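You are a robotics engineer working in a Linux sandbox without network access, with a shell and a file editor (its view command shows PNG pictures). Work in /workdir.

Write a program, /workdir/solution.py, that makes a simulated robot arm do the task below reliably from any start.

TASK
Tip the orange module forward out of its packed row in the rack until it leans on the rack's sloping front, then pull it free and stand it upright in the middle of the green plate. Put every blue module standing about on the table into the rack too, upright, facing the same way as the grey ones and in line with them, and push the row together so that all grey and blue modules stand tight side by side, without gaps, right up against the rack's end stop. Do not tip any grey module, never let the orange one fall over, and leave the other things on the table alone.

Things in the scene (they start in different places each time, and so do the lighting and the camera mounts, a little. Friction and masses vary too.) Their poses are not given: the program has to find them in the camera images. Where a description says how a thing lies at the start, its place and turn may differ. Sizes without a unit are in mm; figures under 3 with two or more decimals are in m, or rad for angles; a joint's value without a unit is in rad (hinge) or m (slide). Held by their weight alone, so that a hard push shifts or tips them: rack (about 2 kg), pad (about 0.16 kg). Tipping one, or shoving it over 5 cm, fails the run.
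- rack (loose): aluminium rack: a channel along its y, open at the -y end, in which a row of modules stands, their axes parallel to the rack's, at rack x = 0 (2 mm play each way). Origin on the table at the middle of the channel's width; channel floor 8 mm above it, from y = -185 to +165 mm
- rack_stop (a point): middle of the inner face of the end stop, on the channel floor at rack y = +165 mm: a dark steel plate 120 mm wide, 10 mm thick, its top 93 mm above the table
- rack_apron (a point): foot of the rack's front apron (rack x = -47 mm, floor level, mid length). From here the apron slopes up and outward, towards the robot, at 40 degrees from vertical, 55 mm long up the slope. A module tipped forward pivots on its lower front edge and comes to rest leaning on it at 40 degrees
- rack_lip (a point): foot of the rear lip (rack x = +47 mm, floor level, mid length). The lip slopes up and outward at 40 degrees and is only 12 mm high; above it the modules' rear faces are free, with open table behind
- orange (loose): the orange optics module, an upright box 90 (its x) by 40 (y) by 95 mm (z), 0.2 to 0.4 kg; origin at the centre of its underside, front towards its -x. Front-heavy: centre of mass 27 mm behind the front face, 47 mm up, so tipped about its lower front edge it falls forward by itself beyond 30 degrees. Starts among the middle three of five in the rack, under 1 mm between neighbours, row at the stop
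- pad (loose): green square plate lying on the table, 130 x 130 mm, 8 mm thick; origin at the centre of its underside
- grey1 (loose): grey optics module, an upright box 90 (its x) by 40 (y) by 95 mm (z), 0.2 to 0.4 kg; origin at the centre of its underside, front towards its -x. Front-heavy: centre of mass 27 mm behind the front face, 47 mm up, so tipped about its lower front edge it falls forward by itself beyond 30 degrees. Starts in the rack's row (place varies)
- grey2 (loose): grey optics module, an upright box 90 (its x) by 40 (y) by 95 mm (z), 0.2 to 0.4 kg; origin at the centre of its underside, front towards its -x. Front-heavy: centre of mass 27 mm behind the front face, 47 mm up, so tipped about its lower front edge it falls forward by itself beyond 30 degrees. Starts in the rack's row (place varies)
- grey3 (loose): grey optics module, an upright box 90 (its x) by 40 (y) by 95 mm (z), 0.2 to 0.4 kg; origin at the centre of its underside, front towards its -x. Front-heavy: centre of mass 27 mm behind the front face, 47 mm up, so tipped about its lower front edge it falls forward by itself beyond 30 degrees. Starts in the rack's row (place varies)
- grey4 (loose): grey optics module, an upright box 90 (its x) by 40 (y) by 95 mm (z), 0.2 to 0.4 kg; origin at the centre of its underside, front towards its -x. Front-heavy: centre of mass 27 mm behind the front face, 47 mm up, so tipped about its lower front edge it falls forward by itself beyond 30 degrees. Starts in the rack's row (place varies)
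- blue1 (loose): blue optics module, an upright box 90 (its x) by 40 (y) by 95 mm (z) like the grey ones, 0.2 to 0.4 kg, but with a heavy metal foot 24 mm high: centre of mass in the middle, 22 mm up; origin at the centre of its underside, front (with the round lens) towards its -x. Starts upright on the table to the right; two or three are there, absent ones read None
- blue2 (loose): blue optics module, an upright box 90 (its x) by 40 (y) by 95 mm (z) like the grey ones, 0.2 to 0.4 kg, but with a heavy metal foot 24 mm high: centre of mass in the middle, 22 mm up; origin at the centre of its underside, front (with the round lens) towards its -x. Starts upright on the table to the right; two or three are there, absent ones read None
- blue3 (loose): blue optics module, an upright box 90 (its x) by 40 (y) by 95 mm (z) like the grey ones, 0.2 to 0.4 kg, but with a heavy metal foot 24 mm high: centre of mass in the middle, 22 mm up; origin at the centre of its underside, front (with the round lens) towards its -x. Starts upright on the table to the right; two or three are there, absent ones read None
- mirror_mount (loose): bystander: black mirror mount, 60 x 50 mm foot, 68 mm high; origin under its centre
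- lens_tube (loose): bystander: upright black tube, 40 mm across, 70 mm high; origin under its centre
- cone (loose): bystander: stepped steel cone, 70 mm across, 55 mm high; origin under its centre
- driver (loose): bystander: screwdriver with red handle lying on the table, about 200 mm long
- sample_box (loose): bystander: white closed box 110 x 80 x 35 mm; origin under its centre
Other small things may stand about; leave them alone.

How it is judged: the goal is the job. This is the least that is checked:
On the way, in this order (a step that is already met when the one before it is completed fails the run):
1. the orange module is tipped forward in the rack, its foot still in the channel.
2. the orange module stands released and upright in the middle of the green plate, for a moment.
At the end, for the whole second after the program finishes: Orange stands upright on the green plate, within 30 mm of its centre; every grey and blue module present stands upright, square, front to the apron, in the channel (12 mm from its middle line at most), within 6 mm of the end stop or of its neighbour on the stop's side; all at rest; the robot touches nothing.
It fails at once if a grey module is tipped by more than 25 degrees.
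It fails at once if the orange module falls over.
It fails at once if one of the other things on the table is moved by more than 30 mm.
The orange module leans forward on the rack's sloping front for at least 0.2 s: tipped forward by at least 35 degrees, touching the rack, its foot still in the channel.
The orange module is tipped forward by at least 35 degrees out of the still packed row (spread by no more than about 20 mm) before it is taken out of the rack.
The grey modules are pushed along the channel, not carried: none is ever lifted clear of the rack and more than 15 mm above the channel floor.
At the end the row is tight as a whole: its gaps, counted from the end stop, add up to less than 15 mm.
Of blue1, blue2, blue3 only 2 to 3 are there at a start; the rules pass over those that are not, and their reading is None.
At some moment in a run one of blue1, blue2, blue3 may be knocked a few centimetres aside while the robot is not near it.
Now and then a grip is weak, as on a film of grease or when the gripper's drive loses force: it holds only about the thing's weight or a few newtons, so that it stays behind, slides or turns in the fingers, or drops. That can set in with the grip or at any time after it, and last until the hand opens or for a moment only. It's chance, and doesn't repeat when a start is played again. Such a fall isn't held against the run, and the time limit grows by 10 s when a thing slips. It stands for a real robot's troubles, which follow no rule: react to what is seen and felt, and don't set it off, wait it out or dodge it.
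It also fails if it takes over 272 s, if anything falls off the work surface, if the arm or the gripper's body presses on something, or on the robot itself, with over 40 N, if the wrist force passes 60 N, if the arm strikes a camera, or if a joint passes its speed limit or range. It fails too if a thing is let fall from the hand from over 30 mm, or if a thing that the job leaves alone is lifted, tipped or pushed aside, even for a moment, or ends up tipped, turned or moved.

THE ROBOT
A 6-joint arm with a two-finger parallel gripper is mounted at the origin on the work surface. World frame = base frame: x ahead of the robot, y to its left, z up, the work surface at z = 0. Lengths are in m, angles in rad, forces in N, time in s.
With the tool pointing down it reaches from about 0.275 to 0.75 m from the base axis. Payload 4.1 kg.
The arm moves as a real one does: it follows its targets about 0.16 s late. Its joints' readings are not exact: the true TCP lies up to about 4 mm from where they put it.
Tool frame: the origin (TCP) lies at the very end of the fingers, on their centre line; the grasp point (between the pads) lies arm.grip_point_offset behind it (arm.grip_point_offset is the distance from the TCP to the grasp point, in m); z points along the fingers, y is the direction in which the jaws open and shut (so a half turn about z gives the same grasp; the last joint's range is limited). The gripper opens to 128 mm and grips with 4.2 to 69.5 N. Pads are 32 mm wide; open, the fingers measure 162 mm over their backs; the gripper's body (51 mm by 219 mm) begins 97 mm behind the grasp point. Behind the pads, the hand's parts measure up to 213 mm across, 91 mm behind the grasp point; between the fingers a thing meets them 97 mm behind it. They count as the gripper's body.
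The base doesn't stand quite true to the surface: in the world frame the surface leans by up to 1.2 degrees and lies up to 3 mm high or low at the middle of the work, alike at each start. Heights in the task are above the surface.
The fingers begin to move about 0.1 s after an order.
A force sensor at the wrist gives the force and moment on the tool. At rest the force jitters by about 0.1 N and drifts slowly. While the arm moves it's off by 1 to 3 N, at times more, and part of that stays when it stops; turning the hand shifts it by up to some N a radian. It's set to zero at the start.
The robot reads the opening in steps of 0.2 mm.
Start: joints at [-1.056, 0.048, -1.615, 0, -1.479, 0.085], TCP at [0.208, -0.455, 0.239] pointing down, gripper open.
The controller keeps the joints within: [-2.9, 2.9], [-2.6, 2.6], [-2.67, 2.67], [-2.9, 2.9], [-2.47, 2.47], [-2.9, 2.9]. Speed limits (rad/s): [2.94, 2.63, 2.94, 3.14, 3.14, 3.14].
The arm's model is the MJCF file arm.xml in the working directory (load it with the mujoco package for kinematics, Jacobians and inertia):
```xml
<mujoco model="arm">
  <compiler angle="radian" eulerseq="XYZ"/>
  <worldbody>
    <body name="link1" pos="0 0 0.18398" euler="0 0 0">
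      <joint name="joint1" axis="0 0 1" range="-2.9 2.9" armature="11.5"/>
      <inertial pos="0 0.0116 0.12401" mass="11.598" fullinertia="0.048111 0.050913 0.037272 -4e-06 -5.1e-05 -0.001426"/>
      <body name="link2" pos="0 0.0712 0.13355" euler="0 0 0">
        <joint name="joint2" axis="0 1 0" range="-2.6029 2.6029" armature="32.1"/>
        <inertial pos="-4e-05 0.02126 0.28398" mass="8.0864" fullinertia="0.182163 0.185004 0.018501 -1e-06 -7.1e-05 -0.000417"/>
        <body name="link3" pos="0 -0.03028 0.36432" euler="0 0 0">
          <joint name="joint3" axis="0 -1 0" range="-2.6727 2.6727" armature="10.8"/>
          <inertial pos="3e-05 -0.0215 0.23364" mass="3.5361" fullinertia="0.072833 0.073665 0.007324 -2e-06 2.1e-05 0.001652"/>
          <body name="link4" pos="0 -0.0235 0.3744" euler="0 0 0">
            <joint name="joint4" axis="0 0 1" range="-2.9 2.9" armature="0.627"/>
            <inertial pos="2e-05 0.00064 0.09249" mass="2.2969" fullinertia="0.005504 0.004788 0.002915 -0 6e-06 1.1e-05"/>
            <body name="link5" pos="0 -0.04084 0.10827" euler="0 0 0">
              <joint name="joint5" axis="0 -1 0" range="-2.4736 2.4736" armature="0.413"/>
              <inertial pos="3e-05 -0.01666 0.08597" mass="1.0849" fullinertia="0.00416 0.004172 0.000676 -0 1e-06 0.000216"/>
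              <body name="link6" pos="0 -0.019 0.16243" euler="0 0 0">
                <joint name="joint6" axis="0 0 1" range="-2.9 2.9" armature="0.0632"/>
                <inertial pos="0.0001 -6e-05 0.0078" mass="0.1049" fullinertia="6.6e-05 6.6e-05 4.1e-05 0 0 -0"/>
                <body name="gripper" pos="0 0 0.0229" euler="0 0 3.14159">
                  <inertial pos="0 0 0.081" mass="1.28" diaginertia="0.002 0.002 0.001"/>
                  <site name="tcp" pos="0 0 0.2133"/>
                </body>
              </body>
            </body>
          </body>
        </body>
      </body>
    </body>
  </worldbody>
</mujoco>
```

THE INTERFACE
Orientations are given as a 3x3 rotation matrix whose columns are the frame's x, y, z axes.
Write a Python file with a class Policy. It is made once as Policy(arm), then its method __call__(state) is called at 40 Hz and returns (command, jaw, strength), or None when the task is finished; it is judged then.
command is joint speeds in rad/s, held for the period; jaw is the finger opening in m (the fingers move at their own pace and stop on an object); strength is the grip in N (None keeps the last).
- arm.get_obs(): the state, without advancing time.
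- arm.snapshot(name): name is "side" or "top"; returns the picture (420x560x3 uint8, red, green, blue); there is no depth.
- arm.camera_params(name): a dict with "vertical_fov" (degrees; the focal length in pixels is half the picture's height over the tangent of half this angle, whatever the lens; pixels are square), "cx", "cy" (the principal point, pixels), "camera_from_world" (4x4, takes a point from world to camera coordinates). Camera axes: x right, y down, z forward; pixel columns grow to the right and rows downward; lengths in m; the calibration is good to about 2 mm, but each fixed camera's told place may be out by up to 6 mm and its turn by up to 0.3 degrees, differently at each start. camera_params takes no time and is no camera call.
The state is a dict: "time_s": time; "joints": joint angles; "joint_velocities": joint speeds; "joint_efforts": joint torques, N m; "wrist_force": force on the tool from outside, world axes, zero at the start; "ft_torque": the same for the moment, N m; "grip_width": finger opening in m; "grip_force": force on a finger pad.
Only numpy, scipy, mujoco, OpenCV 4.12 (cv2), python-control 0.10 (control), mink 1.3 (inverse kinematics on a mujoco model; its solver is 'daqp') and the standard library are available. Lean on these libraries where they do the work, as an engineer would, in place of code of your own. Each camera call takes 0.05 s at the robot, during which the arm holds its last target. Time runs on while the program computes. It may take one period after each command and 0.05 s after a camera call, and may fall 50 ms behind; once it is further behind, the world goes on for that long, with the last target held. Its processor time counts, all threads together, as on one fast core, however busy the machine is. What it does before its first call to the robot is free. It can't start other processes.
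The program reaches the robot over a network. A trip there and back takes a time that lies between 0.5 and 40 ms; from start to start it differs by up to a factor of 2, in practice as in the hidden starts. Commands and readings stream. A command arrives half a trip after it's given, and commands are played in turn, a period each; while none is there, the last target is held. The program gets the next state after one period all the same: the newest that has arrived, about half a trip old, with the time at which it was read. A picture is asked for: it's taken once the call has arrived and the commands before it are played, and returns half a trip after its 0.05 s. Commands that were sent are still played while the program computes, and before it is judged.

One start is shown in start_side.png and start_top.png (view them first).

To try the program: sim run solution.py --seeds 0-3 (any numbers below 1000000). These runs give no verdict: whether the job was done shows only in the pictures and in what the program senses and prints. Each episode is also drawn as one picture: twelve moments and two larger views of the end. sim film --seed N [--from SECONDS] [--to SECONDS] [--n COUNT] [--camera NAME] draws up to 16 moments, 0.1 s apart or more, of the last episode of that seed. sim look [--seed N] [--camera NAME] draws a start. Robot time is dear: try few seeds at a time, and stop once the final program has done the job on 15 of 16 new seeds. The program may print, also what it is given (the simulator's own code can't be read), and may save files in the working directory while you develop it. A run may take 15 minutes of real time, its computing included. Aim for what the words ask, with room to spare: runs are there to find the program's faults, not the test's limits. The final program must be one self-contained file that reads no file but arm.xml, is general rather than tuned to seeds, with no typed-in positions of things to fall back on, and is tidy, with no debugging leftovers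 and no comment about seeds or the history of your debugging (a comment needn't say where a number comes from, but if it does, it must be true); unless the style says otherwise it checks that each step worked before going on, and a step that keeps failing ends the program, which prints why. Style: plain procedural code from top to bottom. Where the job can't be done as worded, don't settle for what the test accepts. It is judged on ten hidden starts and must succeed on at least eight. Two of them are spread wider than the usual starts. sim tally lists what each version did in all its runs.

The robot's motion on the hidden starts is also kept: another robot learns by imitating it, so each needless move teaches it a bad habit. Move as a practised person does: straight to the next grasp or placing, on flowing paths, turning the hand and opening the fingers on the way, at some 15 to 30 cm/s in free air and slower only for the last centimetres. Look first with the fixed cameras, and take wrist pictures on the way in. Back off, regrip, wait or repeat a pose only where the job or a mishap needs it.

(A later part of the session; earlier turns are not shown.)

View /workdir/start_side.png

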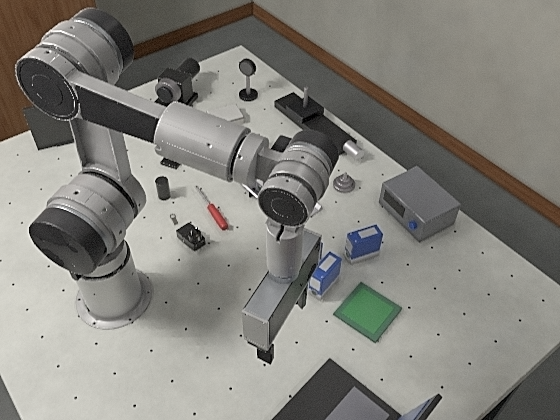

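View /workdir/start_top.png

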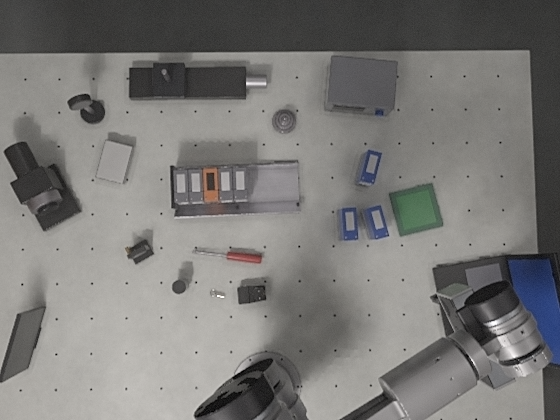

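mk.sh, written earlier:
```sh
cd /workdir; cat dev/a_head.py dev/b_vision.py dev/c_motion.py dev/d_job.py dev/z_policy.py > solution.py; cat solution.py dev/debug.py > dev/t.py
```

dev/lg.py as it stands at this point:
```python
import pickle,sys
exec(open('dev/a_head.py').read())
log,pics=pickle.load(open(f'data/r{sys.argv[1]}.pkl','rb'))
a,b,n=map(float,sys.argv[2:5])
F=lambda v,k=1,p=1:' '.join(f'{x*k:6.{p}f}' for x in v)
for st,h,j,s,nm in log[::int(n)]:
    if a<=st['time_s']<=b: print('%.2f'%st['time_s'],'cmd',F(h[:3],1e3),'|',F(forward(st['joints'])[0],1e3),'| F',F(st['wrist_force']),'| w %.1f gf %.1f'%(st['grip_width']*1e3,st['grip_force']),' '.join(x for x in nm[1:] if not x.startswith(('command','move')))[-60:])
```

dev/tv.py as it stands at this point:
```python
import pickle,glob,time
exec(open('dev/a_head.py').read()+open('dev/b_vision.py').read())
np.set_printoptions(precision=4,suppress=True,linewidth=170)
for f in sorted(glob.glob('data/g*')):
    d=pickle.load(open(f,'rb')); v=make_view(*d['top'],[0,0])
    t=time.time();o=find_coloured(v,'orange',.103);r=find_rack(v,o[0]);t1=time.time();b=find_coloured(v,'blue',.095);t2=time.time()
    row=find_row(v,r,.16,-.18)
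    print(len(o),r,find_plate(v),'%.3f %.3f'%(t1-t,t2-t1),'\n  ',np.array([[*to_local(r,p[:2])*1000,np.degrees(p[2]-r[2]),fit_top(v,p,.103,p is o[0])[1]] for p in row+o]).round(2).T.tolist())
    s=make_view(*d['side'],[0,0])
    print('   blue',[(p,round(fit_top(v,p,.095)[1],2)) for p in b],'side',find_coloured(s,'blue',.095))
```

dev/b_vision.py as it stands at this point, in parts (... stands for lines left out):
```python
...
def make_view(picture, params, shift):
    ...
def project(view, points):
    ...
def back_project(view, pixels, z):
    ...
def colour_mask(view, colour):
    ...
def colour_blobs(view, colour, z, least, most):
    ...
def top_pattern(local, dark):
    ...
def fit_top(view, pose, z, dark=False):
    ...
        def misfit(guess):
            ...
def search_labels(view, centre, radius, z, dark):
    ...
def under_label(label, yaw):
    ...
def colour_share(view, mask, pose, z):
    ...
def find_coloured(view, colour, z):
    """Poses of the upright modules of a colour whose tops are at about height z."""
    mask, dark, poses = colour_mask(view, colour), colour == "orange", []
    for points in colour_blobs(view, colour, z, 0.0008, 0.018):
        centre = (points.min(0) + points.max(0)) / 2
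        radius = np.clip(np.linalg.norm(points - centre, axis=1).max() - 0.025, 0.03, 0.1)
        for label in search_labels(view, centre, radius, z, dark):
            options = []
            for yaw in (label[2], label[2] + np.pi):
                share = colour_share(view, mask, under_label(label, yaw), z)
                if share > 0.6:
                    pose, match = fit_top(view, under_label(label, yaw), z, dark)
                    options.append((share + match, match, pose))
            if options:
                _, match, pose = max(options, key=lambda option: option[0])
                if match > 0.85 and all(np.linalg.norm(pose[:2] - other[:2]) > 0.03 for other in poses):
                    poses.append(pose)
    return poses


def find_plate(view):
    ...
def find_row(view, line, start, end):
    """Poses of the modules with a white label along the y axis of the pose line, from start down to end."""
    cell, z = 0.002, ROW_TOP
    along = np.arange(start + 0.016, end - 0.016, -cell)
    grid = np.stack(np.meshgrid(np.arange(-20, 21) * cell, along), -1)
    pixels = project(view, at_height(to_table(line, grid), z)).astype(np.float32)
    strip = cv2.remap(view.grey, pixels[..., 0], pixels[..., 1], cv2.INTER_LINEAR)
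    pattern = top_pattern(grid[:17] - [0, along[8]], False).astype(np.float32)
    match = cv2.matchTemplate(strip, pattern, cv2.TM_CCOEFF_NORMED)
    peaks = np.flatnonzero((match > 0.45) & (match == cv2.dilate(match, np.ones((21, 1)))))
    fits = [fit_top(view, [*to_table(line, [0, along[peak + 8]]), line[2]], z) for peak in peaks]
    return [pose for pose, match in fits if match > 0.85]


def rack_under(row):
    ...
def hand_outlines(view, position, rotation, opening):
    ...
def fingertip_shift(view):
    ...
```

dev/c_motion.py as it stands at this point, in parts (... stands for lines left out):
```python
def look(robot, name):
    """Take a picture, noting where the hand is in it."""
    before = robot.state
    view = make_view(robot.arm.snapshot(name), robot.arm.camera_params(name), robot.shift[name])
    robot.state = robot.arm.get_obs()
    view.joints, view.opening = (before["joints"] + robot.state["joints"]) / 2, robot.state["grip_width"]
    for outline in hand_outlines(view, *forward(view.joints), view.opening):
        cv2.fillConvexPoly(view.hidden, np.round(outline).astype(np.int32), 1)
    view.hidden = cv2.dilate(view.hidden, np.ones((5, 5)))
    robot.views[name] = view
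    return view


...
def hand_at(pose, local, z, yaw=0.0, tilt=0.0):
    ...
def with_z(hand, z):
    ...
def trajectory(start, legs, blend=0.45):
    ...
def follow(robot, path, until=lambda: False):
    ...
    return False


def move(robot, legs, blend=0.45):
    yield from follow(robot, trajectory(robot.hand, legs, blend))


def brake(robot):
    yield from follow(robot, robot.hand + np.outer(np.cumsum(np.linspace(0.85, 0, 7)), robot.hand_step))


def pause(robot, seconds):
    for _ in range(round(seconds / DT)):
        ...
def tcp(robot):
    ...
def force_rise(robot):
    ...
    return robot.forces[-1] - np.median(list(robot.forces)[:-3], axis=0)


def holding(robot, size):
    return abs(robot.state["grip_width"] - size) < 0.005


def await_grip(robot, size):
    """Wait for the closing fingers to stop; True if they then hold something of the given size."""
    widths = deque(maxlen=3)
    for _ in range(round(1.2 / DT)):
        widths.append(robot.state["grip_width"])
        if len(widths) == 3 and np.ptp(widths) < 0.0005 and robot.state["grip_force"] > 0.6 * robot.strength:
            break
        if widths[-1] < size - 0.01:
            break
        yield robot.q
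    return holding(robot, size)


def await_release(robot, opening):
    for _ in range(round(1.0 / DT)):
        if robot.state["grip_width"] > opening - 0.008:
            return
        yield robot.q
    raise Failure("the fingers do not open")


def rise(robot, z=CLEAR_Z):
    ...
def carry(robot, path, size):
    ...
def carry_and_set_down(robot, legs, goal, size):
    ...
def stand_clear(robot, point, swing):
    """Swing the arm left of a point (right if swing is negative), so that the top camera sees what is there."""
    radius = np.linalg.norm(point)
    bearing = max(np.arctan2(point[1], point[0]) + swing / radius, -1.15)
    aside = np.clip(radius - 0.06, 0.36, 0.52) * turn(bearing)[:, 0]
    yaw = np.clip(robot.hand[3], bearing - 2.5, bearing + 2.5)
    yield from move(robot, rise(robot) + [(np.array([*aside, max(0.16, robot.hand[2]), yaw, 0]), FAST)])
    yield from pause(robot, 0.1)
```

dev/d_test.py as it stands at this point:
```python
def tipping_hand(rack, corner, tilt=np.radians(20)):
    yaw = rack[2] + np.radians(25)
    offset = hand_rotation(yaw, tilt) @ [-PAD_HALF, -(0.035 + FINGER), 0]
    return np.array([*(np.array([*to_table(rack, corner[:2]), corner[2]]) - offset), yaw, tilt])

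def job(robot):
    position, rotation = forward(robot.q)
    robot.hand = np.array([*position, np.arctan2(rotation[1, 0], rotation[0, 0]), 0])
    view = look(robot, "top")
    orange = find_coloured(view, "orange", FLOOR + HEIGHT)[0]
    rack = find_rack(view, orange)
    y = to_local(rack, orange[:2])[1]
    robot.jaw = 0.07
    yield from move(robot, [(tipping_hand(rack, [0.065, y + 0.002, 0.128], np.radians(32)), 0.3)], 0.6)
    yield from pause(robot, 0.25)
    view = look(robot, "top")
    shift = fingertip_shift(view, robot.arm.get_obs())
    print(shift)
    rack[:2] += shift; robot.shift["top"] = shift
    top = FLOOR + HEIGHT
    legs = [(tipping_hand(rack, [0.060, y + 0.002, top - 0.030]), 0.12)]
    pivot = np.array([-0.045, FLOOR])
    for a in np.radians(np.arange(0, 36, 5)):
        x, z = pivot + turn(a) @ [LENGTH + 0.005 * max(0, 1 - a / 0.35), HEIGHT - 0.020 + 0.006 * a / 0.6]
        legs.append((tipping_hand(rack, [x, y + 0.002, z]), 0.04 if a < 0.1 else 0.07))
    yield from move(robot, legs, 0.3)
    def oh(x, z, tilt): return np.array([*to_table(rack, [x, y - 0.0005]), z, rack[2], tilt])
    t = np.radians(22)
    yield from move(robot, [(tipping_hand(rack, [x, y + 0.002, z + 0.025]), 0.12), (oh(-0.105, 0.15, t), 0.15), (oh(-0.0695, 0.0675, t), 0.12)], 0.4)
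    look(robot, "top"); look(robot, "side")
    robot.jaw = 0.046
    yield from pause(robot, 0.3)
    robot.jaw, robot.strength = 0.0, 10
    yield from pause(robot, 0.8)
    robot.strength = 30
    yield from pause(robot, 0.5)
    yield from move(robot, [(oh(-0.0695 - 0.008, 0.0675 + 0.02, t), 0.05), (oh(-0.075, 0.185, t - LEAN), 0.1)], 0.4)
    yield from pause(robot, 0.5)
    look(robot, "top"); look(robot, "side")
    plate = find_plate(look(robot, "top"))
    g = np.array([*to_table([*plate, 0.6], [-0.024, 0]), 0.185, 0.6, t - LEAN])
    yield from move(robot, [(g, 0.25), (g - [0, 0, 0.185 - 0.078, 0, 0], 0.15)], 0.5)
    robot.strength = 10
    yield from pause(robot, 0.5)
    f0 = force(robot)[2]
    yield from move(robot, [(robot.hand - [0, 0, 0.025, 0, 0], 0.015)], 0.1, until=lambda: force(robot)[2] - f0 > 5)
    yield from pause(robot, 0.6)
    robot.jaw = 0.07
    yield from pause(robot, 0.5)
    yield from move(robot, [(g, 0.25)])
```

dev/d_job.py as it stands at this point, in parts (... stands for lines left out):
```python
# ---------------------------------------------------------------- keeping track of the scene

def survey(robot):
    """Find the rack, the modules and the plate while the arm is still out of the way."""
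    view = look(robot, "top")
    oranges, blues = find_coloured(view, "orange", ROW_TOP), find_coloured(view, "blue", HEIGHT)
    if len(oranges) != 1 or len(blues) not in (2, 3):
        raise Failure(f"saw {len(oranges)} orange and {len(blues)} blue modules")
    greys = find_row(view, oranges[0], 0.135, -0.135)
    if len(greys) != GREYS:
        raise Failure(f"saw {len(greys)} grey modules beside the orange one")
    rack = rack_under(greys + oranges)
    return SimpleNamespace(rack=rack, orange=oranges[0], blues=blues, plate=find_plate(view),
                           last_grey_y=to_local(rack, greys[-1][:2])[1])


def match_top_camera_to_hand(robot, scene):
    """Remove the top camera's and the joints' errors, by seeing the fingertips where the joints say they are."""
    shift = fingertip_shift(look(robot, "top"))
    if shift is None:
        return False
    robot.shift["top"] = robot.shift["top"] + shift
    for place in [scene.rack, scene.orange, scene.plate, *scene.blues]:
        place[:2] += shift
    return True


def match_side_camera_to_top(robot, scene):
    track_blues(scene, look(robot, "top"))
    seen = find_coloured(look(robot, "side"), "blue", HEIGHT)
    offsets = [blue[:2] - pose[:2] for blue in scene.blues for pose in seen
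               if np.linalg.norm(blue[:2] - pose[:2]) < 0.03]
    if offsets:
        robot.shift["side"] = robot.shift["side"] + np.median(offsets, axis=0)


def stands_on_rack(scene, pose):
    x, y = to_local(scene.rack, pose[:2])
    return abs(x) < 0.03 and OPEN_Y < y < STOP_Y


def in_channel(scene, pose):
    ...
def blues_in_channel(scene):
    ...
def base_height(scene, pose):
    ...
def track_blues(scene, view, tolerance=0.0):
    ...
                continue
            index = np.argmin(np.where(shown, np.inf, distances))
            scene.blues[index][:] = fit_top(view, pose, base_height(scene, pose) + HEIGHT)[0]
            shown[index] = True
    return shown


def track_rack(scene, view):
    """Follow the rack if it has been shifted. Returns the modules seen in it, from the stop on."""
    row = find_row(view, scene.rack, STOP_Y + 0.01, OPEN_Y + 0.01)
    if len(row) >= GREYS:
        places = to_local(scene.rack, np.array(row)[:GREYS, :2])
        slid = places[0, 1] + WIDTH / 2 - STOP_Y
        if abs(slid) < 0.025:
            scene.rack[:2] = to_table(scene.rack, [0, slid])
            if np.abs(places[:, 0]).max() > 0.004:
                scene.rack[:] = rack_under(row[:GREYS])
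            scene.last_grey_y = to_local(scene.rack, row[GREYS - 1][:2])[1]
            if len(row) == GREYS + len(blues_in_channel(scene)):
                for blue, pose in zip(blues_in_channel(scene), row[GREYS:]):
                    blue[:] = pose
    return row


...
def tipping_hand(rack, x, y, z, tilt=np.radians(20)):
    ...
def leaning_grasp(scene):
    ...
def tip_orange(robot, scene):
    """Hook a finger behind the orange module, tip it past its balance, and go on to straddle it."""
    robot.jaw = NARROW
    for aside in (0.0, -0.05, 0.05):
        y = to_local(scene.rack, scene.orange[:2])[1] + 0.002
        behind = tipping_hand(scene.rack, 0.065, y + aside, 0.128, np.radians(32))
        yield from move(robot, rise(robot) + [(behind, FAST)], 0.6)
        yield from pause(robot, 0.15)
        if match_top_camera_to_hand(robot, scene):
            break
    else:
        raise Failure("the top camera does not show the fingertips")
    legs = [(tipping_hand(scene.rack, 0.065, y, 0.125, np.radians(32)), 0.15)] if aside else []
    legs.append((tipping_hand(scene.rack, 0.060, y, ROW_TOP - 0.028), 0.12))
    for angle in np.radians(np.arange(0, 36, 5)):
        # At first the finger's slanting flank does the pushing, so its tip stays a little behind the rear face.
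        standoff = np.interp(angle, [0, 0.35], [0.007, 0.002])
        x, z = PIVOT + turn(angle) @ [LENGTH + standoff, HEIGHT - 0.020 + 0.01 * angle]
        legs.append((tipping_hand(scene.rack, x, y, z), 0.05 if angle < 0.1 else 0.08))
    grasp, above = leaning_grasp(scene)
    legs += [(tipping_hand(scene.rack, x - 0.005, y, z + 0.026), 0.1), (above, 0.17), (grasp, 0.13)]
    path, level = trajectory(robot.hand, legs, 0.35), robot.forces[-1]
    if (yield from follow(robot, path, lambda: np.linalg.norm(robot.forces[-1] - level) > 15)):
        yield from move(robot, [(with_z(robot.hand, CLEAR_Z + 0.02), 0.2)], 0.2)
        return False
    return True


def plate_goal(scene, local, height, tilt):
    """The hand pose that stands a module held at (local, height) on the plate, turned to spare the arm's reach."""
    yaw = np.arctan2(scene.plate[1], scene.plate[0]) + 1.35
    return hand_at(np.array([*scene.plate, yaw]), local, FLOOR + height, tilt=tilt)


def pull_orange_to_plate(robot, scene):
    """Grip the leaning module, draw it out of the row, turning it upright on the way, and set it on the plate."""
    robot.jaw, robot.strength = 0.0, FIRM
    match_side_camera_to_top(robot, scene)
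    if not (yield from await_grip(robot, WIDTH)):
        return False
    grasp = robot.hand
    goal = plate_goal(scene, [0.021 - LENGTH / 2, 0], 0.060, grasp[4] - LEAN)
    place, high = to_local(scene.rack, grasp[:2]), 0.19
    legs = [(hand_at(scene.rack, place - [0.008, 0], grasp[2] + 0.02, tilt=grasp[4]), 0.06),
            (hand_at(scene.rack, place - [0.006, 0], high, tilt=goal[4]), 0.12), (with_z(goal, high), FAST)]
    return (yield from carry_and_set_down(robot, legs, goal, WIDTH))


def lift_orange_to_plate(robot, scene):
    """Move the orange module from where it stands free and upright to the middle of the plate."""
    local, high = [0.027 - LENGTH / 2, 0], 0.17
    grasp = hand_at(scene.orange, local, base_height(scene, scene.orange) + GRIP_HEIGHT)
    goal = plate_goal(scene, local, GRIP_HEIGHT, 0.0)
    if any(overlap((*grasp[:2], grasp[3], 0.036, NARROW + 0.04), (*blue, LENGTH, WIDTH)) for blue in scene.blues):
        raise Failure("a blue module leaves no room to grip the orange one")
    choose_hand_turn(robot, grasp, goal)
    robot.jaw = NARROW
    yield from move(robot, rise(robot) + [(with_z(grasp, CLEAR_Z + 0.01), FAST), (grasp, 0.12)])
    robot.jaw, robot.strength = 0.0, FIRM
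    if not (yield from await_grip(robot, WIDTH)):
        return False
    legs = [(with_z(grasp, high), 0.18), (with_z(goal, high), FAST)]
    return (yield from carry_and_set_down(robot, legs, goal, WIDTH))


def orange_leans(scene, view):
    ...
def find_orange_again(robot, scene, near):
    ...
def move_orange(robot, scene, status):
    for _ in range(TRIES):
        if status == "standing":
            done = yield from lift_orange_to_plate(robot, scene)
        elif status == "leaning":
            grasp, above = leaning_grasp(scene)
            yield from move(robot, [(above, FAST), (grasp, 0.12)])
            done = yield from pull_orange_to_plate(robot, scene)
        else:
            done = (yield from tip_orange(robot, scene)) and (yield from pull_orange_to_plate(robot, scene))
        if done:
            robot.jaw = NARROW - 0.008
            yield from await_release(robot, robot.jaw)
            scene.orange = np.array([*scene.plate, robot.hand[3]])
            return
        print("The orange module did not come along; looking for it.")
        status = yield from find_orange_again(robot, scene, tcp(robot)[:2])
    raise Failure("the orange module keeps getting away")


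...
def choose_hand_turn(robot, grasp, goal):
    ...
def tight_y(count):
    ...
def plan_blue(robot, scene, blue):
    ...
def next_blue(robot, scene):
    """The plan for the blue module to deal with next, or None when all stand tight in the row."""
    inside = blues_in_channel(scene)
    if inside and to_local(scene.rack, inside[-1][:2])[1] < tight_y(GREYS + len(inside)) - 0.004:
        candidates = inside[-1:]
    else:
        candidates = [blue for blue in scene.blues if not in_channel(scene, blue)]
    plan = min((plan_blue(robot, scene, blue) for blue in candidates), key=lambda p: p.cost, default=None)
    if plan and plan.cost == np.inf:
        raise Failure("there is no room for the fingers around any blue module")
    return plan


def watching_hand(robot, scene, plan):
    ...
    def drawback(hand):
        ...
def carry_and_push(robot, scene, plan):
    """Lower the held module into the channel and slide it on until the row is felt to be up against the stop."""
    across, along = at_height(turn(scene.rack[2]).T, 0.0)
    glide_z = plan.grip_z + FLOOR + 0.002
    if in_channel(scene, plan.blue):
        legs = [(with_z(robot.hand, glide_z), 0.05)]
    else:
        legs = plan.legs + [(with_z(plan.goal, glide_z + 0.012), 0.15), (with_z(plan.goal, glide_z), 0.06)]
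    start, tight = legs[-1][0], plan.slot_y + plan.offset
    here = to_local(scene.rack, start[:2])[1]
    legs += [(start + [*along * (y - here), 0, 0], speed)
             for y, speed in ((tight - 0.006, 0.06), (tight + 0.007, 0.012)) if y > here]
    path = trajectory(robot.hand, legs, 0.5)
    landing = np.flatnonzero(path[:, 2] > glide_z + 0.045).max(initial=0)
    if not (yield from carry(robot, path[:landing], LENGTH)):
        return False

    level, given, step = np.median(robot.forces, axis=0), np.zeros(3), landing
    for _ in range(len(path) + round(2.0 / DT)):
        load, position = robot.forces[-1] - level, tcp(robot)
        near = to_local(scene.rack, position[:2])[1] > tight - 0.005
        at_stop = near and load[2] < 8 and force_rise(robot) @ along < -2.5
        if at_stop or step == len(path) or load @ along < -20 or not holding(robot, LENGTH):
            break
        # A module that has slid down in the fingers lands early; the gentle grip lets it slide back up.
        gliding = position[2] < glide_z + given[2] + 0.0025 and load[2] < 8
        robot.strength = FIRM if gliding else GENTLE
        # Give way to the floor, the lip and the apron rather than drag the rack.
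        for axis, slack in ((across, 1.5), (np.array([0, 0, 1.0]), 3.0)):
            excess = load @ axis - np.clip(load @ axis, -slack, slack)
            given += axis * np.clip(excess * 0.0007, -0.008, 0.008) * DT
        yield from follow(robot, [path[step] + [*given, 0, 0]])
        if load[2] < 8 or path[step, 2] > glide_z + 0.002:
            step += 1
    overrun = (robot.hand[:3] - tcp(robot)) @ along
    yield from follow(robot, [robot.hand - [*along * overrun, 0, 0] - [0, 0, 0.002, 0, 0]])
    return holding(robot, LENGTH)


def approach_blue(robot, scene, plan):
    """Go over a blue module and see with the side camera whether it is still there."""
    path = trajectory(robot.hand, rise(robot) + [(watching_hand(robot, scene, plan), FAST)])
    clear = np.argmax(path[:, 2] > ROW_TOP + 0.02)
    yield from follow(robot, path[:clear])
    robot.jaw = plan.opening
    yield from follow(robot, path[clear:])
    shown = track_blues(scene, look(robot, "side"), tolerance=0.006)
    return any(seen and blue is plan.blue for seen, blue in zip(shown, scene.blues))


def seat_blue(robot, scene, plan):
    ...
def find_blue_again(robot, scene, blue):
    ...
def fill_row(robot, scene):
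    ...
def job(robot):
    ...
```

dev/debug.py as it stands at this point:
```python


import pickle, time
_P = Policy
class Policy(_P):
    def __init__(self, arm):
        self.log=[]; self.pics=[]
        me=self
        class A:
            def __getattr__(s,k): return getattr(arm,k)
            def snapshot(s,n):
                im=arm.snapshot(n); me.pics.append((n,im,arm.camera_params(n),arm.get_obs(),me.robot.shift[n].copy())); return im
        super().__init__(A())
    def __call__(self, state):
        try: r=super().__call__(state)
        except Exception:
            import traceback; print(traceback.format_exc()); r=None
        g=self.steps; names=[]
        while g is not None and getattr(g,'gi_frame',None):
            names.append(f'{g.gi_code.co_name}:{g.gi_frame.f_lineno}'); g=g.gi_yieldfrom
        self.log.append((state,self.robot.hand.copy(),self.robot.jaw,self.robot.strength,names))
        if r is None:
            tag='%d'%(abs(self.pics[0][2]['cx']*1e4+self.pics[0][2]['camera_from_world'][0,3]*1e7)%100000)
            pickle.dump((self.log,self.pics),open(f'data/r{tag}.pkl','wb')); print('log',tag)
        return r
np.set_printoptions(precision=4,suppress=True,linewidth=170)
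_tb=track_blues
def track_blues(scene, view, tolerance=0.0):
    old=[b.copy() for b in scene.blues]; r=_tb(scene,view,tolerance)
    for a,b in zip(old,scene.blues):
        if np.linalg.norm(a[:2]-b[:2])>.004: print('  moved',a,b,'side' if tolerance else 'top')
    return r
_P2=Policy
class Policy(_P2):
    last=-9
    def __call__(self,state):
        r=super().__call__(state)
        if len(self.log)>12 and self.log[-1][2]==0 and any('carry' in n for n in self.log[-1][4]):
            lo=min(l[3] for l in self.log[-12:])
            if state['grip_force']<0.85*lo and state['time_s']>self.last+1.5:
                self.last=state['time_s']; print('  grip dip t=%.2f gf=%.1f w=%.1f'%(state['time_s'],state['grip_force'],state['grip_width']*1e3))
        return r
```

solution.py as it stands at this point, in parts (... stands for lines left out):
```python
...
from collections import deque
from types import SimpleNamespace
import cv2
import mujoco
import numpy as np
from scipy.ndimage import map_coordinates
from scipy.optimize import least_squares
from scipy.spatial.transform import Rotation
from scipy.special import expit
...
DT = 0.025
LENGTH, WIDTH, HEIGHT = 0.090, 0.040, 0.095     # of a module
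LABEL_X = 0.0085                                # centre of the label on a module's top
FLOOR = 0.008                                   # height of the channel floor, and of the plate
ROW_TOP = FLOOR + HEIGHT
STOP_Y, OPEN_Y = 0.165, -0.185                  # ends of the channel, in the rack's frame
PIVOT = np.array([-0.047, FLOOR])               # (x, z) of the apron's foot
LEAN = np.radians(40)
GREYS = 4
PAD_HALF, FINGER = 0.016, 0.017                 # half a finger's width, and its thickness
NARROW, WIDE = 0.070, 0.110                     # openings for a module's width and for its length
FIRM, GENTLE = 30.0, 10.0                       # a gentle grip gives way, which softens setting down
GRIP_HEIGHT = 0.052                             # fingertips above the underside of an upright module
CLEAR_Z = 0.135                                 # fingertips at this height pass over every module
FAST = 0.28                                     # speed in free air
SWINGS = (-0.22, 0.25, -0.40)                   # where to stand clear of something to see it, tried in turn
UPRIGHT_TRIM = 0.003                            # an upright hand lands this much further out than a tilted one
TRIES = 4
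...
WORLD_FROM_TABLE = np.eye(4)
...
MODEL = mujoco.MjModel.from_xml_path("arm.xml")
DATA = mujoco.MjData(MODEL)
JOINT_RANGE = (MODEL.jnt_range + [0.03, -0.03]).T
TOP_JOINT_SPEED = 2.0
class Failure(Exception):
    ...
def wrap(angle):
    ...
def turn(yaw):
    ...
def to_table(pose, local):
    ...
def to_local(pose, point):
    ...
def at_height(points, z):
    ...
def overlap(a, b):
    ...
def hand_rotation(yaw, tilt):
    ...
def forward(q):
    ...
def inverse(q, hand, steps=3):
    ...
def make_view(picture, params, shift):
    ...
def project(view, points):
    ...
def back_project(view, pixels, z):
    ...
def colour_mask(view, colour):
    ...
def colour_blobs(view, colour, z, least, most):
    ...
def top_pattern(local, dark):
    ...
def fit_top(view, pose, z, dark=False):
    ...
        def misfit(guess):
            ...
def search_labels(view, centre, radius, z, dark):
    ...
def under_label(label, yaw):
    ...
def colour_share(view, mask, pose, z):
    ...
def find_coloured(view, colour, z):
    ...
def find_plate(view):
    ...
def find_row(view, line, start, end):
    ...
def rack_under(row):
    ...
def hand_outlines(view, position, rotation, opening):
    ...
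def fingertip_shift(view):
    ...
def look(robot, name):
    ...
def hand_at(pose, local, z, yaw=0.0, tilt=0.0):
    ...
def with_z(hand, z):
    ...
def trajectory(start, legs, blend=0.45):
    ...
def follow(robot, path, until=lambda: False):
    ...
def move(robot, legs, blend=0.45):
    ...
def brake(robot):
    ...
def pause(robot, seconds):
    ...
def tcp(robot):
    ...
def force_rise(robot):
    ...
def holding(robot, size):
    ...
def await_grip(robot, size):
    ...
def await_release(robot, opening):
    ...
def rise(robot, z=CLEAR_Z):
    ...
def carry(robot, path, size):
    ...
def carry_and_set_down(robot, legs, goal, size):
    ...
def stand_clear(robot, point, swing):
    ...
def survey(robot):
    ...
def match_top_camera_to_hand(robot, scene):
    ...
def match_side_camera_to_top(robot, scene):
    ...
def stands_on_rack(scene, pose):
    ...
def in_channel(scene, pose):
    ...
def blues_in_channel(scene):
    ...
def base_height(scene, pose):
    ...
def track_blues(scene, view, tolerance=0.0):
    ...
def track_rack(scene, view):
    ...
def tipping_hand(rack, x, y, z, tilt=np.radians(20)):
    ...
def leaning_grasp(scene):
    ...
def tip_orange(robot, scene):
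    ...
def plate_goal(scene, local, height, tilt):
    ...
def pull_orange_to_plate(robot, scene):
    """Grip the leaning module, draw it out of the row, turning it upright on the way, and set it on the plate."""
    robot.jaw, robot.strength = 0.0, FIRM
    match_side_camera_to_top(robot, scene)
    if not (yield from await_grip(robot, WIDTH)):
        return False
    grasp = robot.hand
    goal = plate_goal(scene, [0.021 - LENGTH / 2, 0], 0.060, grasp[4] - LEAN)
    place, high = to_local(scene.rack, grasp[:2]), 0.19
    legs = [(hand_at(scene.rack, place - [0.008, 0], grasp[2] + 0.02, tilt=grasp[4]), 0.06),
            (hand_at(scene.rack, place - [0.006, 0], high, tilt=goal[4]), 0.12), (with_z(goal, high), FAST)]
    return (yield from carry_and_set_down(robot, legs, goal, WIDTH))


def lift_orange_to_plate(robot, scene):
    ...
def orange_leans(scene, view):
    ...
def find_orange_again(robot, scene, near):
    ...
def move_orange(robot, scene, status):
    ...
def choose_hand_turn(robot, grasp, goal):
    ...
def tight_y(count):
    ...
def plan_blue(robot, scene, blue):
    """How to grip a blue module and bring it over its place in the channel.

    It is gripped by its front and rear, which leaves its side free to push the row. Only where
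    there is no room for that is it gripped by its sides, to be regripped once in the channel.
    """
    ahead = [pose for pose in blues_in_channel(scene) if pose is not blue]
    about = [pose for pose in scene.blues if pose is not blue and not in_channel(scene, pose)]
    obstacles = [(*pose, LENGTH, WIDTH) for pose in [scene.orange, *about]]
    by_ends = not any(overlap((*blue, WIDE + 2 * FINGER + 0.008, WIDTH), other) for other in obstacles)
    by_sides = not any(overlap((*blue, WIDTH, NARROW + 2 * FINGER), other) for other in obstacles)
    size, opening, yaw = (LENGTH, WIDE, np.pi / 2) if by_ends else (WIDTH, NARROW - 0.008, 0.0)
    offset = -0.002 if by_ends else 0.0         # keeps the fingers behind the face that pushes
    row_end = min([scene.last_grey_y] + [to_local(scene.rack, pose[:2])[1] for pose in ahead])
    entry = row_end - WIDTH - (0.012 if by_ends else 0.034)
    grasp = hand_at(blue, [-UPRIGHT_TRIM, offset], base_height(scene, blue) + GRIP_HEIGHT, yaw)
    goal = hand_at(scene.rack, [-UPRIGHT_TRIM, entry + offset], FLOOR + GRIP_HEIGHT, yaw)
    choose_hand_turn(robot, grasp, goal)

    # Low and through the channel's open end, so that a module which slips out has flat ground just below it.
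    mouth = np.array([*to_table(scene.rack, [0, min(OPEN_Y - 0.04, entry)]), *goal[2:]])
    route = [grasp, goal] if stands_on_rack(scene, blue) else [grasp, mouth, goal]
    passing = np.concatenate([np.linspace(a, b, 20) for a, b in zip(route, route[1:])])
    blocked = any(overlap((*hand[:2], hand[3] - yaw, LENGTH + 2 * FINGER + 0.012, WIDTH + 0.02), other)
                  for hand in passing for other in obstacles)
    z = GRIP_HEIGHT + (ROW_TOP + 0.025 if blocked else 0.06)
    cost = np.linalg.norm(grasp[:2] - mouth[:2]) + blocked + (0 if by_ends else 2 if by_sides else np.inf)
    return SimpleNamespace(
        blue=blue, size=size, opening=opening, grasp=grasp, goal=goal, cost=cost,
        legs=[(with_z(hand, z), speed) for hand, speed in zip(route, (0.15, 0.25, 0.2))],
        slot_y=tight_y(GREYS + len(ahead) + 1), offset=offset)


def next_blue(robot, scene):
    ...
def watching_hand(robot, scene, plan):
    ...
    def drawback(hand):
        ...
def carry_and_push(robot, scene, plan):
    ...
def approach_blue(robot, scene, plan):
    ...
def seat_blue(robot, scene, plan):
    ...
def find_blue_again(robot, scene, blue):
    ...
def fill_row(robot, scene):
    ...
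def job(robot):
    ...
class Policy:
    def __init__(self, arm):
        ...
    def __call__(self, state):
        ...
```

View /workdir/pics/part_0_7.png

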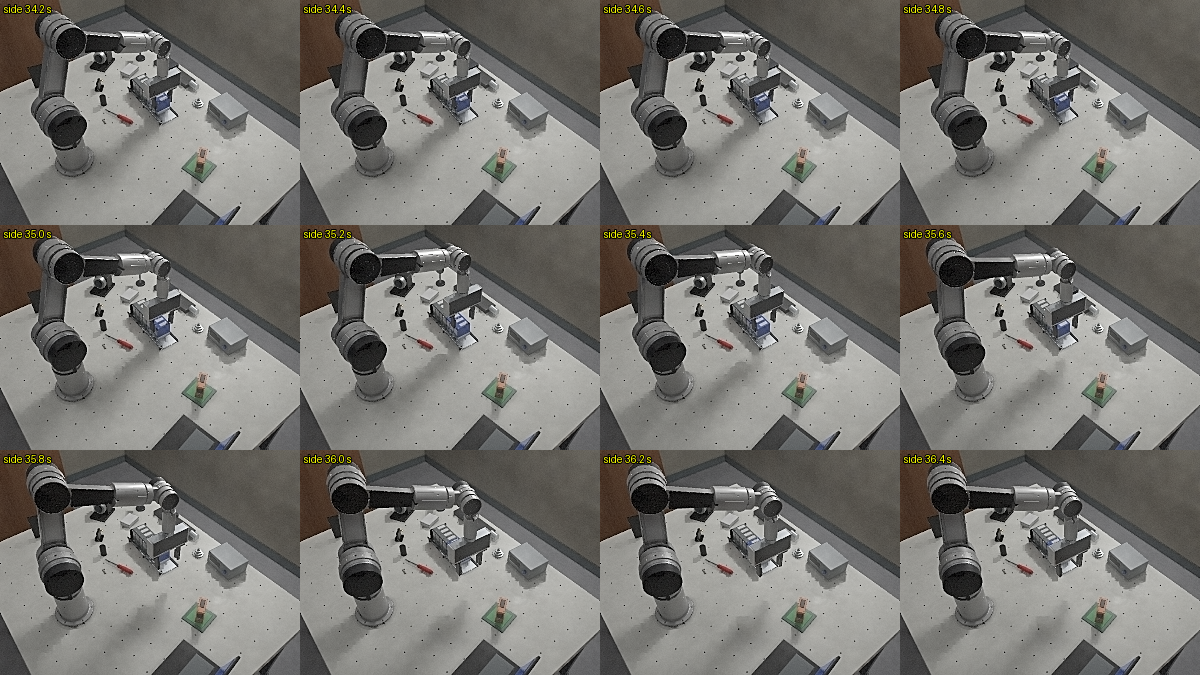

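```bash
cd /workdir; python - <<'E'
def sub(s,a,b,new):
    i=s.index(a); j=s.index(b,i); return s[:i]+new+s[j:]
def rep(s,a,b):
    assert a in s,a
    return s.replace(a,b)
s=open('dev/a_head.py').read()
s=rep(s,"TRIES = 4\n","FAIR, GOOD = 0.73, 0.85                         # match of a module's top: enough to know it, and to place it by\nTRIES = 4\n")
open('dev/a_head.py','w').write(s)
s=open('dev/b_vision.py').read()
s=s.replace("match > 0.85","match > FAIR")
open('dev/b_vision.py','w').write(s)

s=open('dev/c_motion.py').read()
s=rep(s,"def brake(robot):",'''def move_guarded(robot, legs, blend):
    """Move, but on meeting something firm go back up and return False."""
    level = robot.forces[-1]
    if (yield from follow(robot, trajectory(robot.hand, legs, blend),
                          lambda: np.linalg.norm(robot.forces[-1] - level) > 15)):
        robot.hand = np.array([*tcp(robot), *robot.hand[3:]])
        yield from move(robot, [(with_z(robot.hand, CLEAR_Z + 0.02), 0.2)], 0.2)
        return False
    return True


def brake(robot):''')
s=rep(s,"def await_grip",'''def set_fingers(robot, opening):
    """Send the order at once, so that the fingers move while pictures are taken."""
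    robot.jaw, robot.strength = opening, FIRM if opening == 0 else robot.strength
    yield robot.q


def await_grip''')
s=rep(s,"def await_release(robot, opening):","def await_release(robot):").replace('> opening - 0.008','> robot.jaw - 0.008')
s=rep(s,"FAST)])\n    yield from pause(robot, 0.1)","FAST)])\n    yield from pause(robot, 0.3)")
open('dev/c_motion.py','w').write(s)

s=open('dev/d_job.py').read()
s=sub(s,"def survey","def match_top",'''def survey(robot):
    """Find the rack and the modules while the arm is still out of the way."""
    view = look(robot, "top")
    oranges = find_coloured(view, "orange", ROW_TOP)
    if len(oranges) != 1:
        raise Failure(f"saw {len(oranges)} orange modules")
    greys = find_row(view, oranges[0], 0.135, -0.135)
    if len(greys) != GREYS:
        raise Failure(f"saw {len(greys)} grey modules beside the orange one")
    rack = rack_under(greys + oranges)
    return SimpleNamespace(rack=rack, orange=oranges[0], last_grey_y=to_local(rack, greys[-1][:2])[1],
                           blues=find_coloured(view, "blue", HEIGHT), plate=find_plate(view))


''')
s=sub(s,"def match_side","def stands_on_rack",'''def survey_table(robot, scene):
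    """With the arm at the rack, see the plate and the blue modules afresh, and match the side camera to the top one."""
    top, side = look(robot, "top"), look(robot, "side")
    scene.plate = find_plate(top)
    scene.blues = max(find_coloured(top, "blue", HEIGHT), scene.blues, key=len)
    if len(scene.blues) not in (2, 3):
        raise Failure(f"saw {len(scene.blues)} blue modules")
    offsets = [blue[:2] - pose[:2] for pose in find_coloured(side, "blue", HEIGHT) for blue in scene.blues
               if np.linalg.norm(blue[:2] - pose[:2]) < 0.03 and abs(wrap(blue[2] - pose[2])) < 0.2]
    if offsets:
        robot.shift["side"] = robot.shift["side"] + np.median(offsets, axis=0)


''')
s=sub(s,"def track_blues","def track_rack",'''def track_blues(scene, view):
    """Bring the blue modules' poses up to date from a picture. Returns those that it shows.

    The side camera is the less exact one: it only corrects clear moves, and may not turn a module about.
    """
    tolerance, most_turn = (0.0, np.pi) if view.name == "top" else (0.005, 1.0)
    shown, missing = [], []
    for blue in scene.blues:
        pose, match = fit_top(view, blue, base_height(scene, blue) + HEIGHT)
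        off = np.linalg.norm(pose[:2] - blue[:2]) + 0.03 * abs(pose[2] - blue[2])
        (shown if match > FAIR and off < 0.008 else missing).append(blue)
        if match > GOOD and tolerance < off < 0.008:
            blue[:] = pose
    for pose in find_coloured(view, "blue", HEIGHT) if missing else []:
        if missing and all(np.linalg.norm(pose[:2] - blue[:2]) > 0.03 for blue in shown):
            nearest = np.argmin([np.linalg.norm(pose[:2] - blue[:2]) for blue in missing])
            pose, match = fit_top(view, pose, base_height(scene, pose) + HEIGHT)
            if match > (FAIR if view.name == "top" else GOOD) and abs(wrap(pose[2] - missing[nearest][2])) <= most_turn:
                missing[nearest][:] = pose
                shown.append(missing.pop(nearest))
    return shown


''')
s=sub(s,"    path, level = trajectory(robot.hand, legs, 0.35)","def plate_goal",'''    return (yield from move_guarded(robot, legs, 0.35))


''')
s=rep(s,"+ 1.35","+ 1.9")
s=rep(s,'''    robot.jaw, robot.strength = 0.0, FIRM
    match_side_camera_to_top(robot, scene)
''','''    yield from set_fingers(robot, 0.0)
    survey_table(robot, scene)
''')
s=rep(s,'''    yield from move(robot, rise(robot) + [(with_z(grasp, CLEAR_Z + 0.01), FAST), (grasp, 0.12)])
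    robot.jaw, robot.strength = 0.0, FIRM
''','''    if not (yield from move_guarded(robot, rise(robot) + [(with_z(grasp, 0.15), FAST), (grasp, 0.1)], 0.45)):
        return False
    yield from set_fingers(robot, 0.0)
''')
s=rep(s,'''    robot.jaw = NARROW
    yield from await_release(robot, NARROW)
''','''    yield from set_fingers(robot, NARROW)
    yield from await_release(robot)
''')
s=rep(s,'''            yield from move(robot, [(above, FAST), (grasp, 0.12)])
            done = yield from pull_orange_to_plate(robot, scene)
''','''            done = ((yield from move_guarded(robot, [(with_z(above, 0.16), FAST), (above, 0.15), (grasp, 0.1)], 0.45))
                    and (yield from pull_orange_to_plate(robot, scene)))
''')
s=rep(s,'''            robot.jaw = NARROW - 0.008
            yield from await_release(robot, robot.jaw)
''','''            yield from set_fingers(robot, NARROW - 0.008)
            yield from await_release(robot)
''')
s=sub(s,"    inside = blues_in_channel(scene)\n    if inside and","    plan = min((plan_blue",'''    inside = blues_in_channel(scene)
    candidates = [blue for blue in scene.blues if not in_channel(scene, blue)]
    if inside:
        last_y = to_local(scene.rack, inside[-1][:2])[1]
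        no_pusher_fits = not candidates or last_y < OPEN_Y + 2 * WIDTH
        if no_pusher_fits and last_y < tight_y(GREYS + len(inside)) - 0.004:
            candidates = inside[-1:]
''')
s=sub(s,'    shown = track_blues(scene, look(robot, "side")',"# ------",'''    return any(blue is plan.blue for blue in track_blues(scene, look(robot, "side")))


def find_blue_again(robot, scene, blue):
    near = blue[:2].copy()
    for swing in SWINGS:
        yield from stand_clear(robot, near, swing)
        view = look(robot, "top")
        if any(pose is blue for pose in track_blues(scene, view)):
            track_rack(scene, view)
            return
    raise Failure("a blue module is no longer to be seen standing upright")


def seat_blue(robot, scene, plan):
    """Grip a blue module, bring it into the row and let go. False if it gets away."""
    blue, size, robot.jaw = plan.blue, plan.size, plan.opening
    far = np.linalg.norm(plan.grasp[:2] - robot.hand[:2]) > 0.06
    over = with_z(plan.grasp, CLEAR_Z if far else plan.grasp[2] + 0.068)
    if not (yield from move_guarded(robot, [(over, FAST if far else 0.16), (plan.grasp, 0.16)], 0.4)):
        return False
    yield from set_fingers(robot, 0.0)
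    track_rack(scene, look(robot, "top"))
    plan = plan_blue(robot, scene, blue)
    held = (yield from await_grip(robot, size)) and size == plan.size
    if held and size == LENGTH:
        held = yield from carry_and_push(robot, scene, plan)
    elif held:
        held = yield from carry_and_set_down(robot, plan.legs, plan.goal, size)
    yield from set_fingers(robot, plan.opening)
    if held and size == LENGTH:
        blue[:] = *to_table(scene.rack, [0, plan.slot_y]), scene.rack[2]
    elif held or np.linalg.norm(tcp(robot)[:2] - blue[:2]) > 0.06:
        blue[:] = *tcp(robot)[:2], wrap(blue[2] + robot.hand[3] - plan.grasp[3])
    if held and len(blues_in_channel(scene)) < len(scene.blues):
        track_blues(scene, look(robot, "top"))
    yield from await_release(robot)
    return held


def fill_row(robot, scene):
    """Deal with one blue module after another until, as far as is known, all stand tight in the row."""
    plan = next_blue(robot, scene)
    for _ in range(TRIES * len(scene.blues)):
        if plan is None:
            return
        if not (yield from approach_blue(robot, scene, plan)):
            print("A blue module is not where it was; looking for it.")
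            yield from find_blue_again(robot, scene, plan.blue)
        plan = plan_blue(robot, scene, plan.blue)
        if plan.cost == np.inf or (yield from seat_blue(robot, scene, plan)):
            plan = next_blue(robot, scene)
        else:
            print("A blue module got away; gripping it again.")
            plan = plan_blue(robot, scene, plan.blue)
    raise Failure("the blue modules keep getting away")


''')
s=rep(s,"glide_z = plan.grip_z + FLOOR + 0.002","glide_z = tcp(robot)[2] - base_height(scene, plan.blue) + FLOOR + 0.002")
open('dev/d_job.py','w').write(s)
s=open('dev/c_motion.py').read()
s=rep(s,"    view.joints, view.opening = (before[\"joints\"] + robot.state[\"joints\"]) / 2, robot.state[\"grip_width\"]\n","    view.name, view.opening = name, robot.state[\"grip_width\"]\n    view.joints = (before[\"joints\"] + robot.state[\"joints\"]) / 2\n")
open('dev/c_motion.py','w').write(s)
s=open('dev/debug.py').read()
s=s.replace("def track_blues(scene, view, tolerance=0.0)","def track_blues(scene, view)").replace("_tb(scene,view,tolerance)","_tb(scene,view)").replace("'side' if tolerance else 'top'","view.name")
open('dev/debug.py','w').write(s)
E
cat > dev/inject.py <<'E'
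# dev only: emulate a lost grip by parting the fingers. tag -> (which grip, seconds after it, duration)
_P3=Policy
class Policy(_P3):
    n=0; t0=None; was=False
    def __call__(self,state):
        r=super().__call__(state)
        if r is None: return r
        tag=int(abs(self.pics[0][2]['cx']*1e4+self.pics[0][2]['camera_from_world'][0,3]*1e7)%100000)
        c=any('carry' in n for n in self.log[-1][4])
        if c and not self.was: self.n+=1; self.t0=state['time_s']; self.w=state['grip_width']
        self.was=c
        for k,t,d in CASES.get(tag,[]):
            if self.n==k and r[1]==0 and t<=state['time_s']-self.t0<t+d: return r[0],self.w+.002,r[2]
        return r
E
sh dev/mk.sh; (cat dev/t.py; echo "CASES={34288:[(2,0,.7),(4,1.2,.4)],64861:[(1,0,1.0),(3,2.0,.4)],26985:[(2,1.5,.4),(4,1.0,.05)],12563:[(1,1.0,.05),(2,2.6,.6),(4,1.3,.4)]}"; cat dev/inject.py) > dev/ti.py; sim run dev/ti.py --seeds 0-3 | sed 's/peaks (.*limit): //'
```

```text
seed 0: ran (44.43 s, 0.29 s of it while the program computed)
  {'wrist_N': 7.42, 'joint_speed': 0.43}
  printed:
      grip dip t=15.61 gf=0.3 w=90.2
    A blue module got away; gripping it again.
      grip dip t=27.49 gf=2.5 w=90.2
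    A blue module got away; gripping it again.
      moved [ 0.6013 -0.0104 -0.1381] [ 0.6067 -0.1212 -0.167 ] side
    Done: 7 modules in the row, widest gap 0.2 mm.
    log 34288
seed 1: ran (42.05 s, 0.45 s of it while the program computed)
  {'wrist_N': 7.47, 'joint_speed': 0.42}
  printed:
      grip dip t=8.17 gf=0.3 w=40.6
    The orange module did not come along; looking for it.
      grip dip t=23.97 gf=0.0 w=90.4
    A blue module got away; gripping it again.
      moved [0.612  0.1053 0.1277] [ 0.6172  0.0618 -0.0177] side
    Done: 6 modules in the row, widest gap 0.2 mm.
    log 64861
seed 2: ran (34.14 s, 0.15 s of it while the program computed)
  {'wrist_N': 18.86, 'joint_speed': 0.43}
  printed:
      grip dip t=16.00 gf=24.5 w=89.9
    A blue module got away; gripping it again.
      moved [ 0.6647 -0.2558  0.0303] [ 0.674  -0.2542  0.0163] side
      grip dip t=27.92 gf=0.0 w=90.4
    Done: 6 modules in the row, widest gap 0.3 mm.
    log 26985
seed 3: ran (52.5 s, 0.33 s of it while the program computed)
  {'wrist_N': 21.33, 'joint_speed': 0.46}
  printed:
      grip dip t=8.86 gf=5.3 w=40.4
      grip dip t=18.82 gf=0.2 w=90.2
    A blue module got away; gripping it again.
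    A blue module is not where it was; looking for it.
      moved [0.5295 0.112  0.0202] [0.5183 0.0779 0.0228] top
      grip dip t=30.82 gf=2.4 w=90.2
    A blue module got away; gripping it again.
    A blue module is not where it was; looking for it.
      moved [ 0.5174  0.0408 -0.0068] [ 0.544  -0.0733 -0.1999] top
    Done: 7 modules in the row, widest gap 0.9 mm.
    log 12563
seed 0 drawn, picture: /workdir/pics/film_44_0.png
seed 1 drawn, picture: /workdir/pics/film_44_1.png
seed 2 drawn, picture: /workdir/pics/film_44_2.png
seed 3 drawn, picture: /workdir/pics/film_44_3.png
4 run
```

```bash
cd /workdir; (cat dev/t.py | python -c "
import sys
s=sys.stdin.read()
s=s.replace('    by_sides = not any','    if TAG[0]==20327 and not in_channel(scene, blue): by_ends=False\n    by_sides = not any')
s=s.replace('goal = plate_goal(scene, [0.021 - LENGTH / 2, 0],','goal = plate_goal(scene, [0.021 - LENGTH / 2, 0.028 if TAG[0]==75358 else 0],')
print(s)"; echo "TAG=[0];CASES={14:[(1,0.9,.5)],32451:[(1,0.6,.5),(3,1.35,.4)]}"; sed 's/^        c=any/        TAG[0]=tag\n&/' dev/inject.py) > dev/ti.py; sim run dev/ti.py --seeds 4,6,8,11 | sed 's/peaks (.*limit): //'
```

View /workdir/pics/film_44_3.png

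```text
seed 4: ran (41.06 s, 0.2 s of it while the program computed)
  {'wrist_N': 17.22, 'joint_speed': 0.43}
  printed:
      moved [ 0.6186  0.0544 -0.1209] [ 0.6144  0.0579 -0.1278] side
    A blue module is not where it was; looking for it.
      moved [ 0.6144  0.0209 -0.1309] [ 0.6233  0.0944 -0.1327] top
    Done: 6 modules in the row, widest gap 0.2 mm.
    log 20327
seed 6: ran (38.62 s, 0.35 s of it while the program computed)
  {'wrist_N': 19.93, 'joint_speed': 0.43}
  printed:
      grip dip t=9.12 gf=24.3 w=39.9
    Done: 6 modules in the row, widest gap 0.2 mm.
    log 75358
seed 8: ran (18.2 s, 0.37 s of it while the program computed)
  {'wrist_N': 5.72, 'joint_speed': 0.43}
  printed:
      grip dip t=9.02 gf=0.1 w=40.6
    The orange module did not come along; looking for it.
    Stopped: the orange module is neither upright nor leaning in its place
    log 14
seed 11: ran (17.97 s, 0.47 s of it while the program computed)
  {'wrist_N': 4.63, 'joint_speed': 0.44}
  printed:
      grip dip t=8.60 gf=2.9 w=40.4
    The orange module did not come along; looking for it.
    Stopped: the orange module is neither upright nor leaning in its place
    log 32451
seed 4 drawn, picture: /workdir/pics/film_48_4.png
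seed 6 drawn, picture: /workdir/pics/film_48_6.png
seed 8 drawn, picture: /workdir/pics/film_48_8.png
seed 11 drawn, picture: /workdir/pics/film_48_11.png
4 run
```

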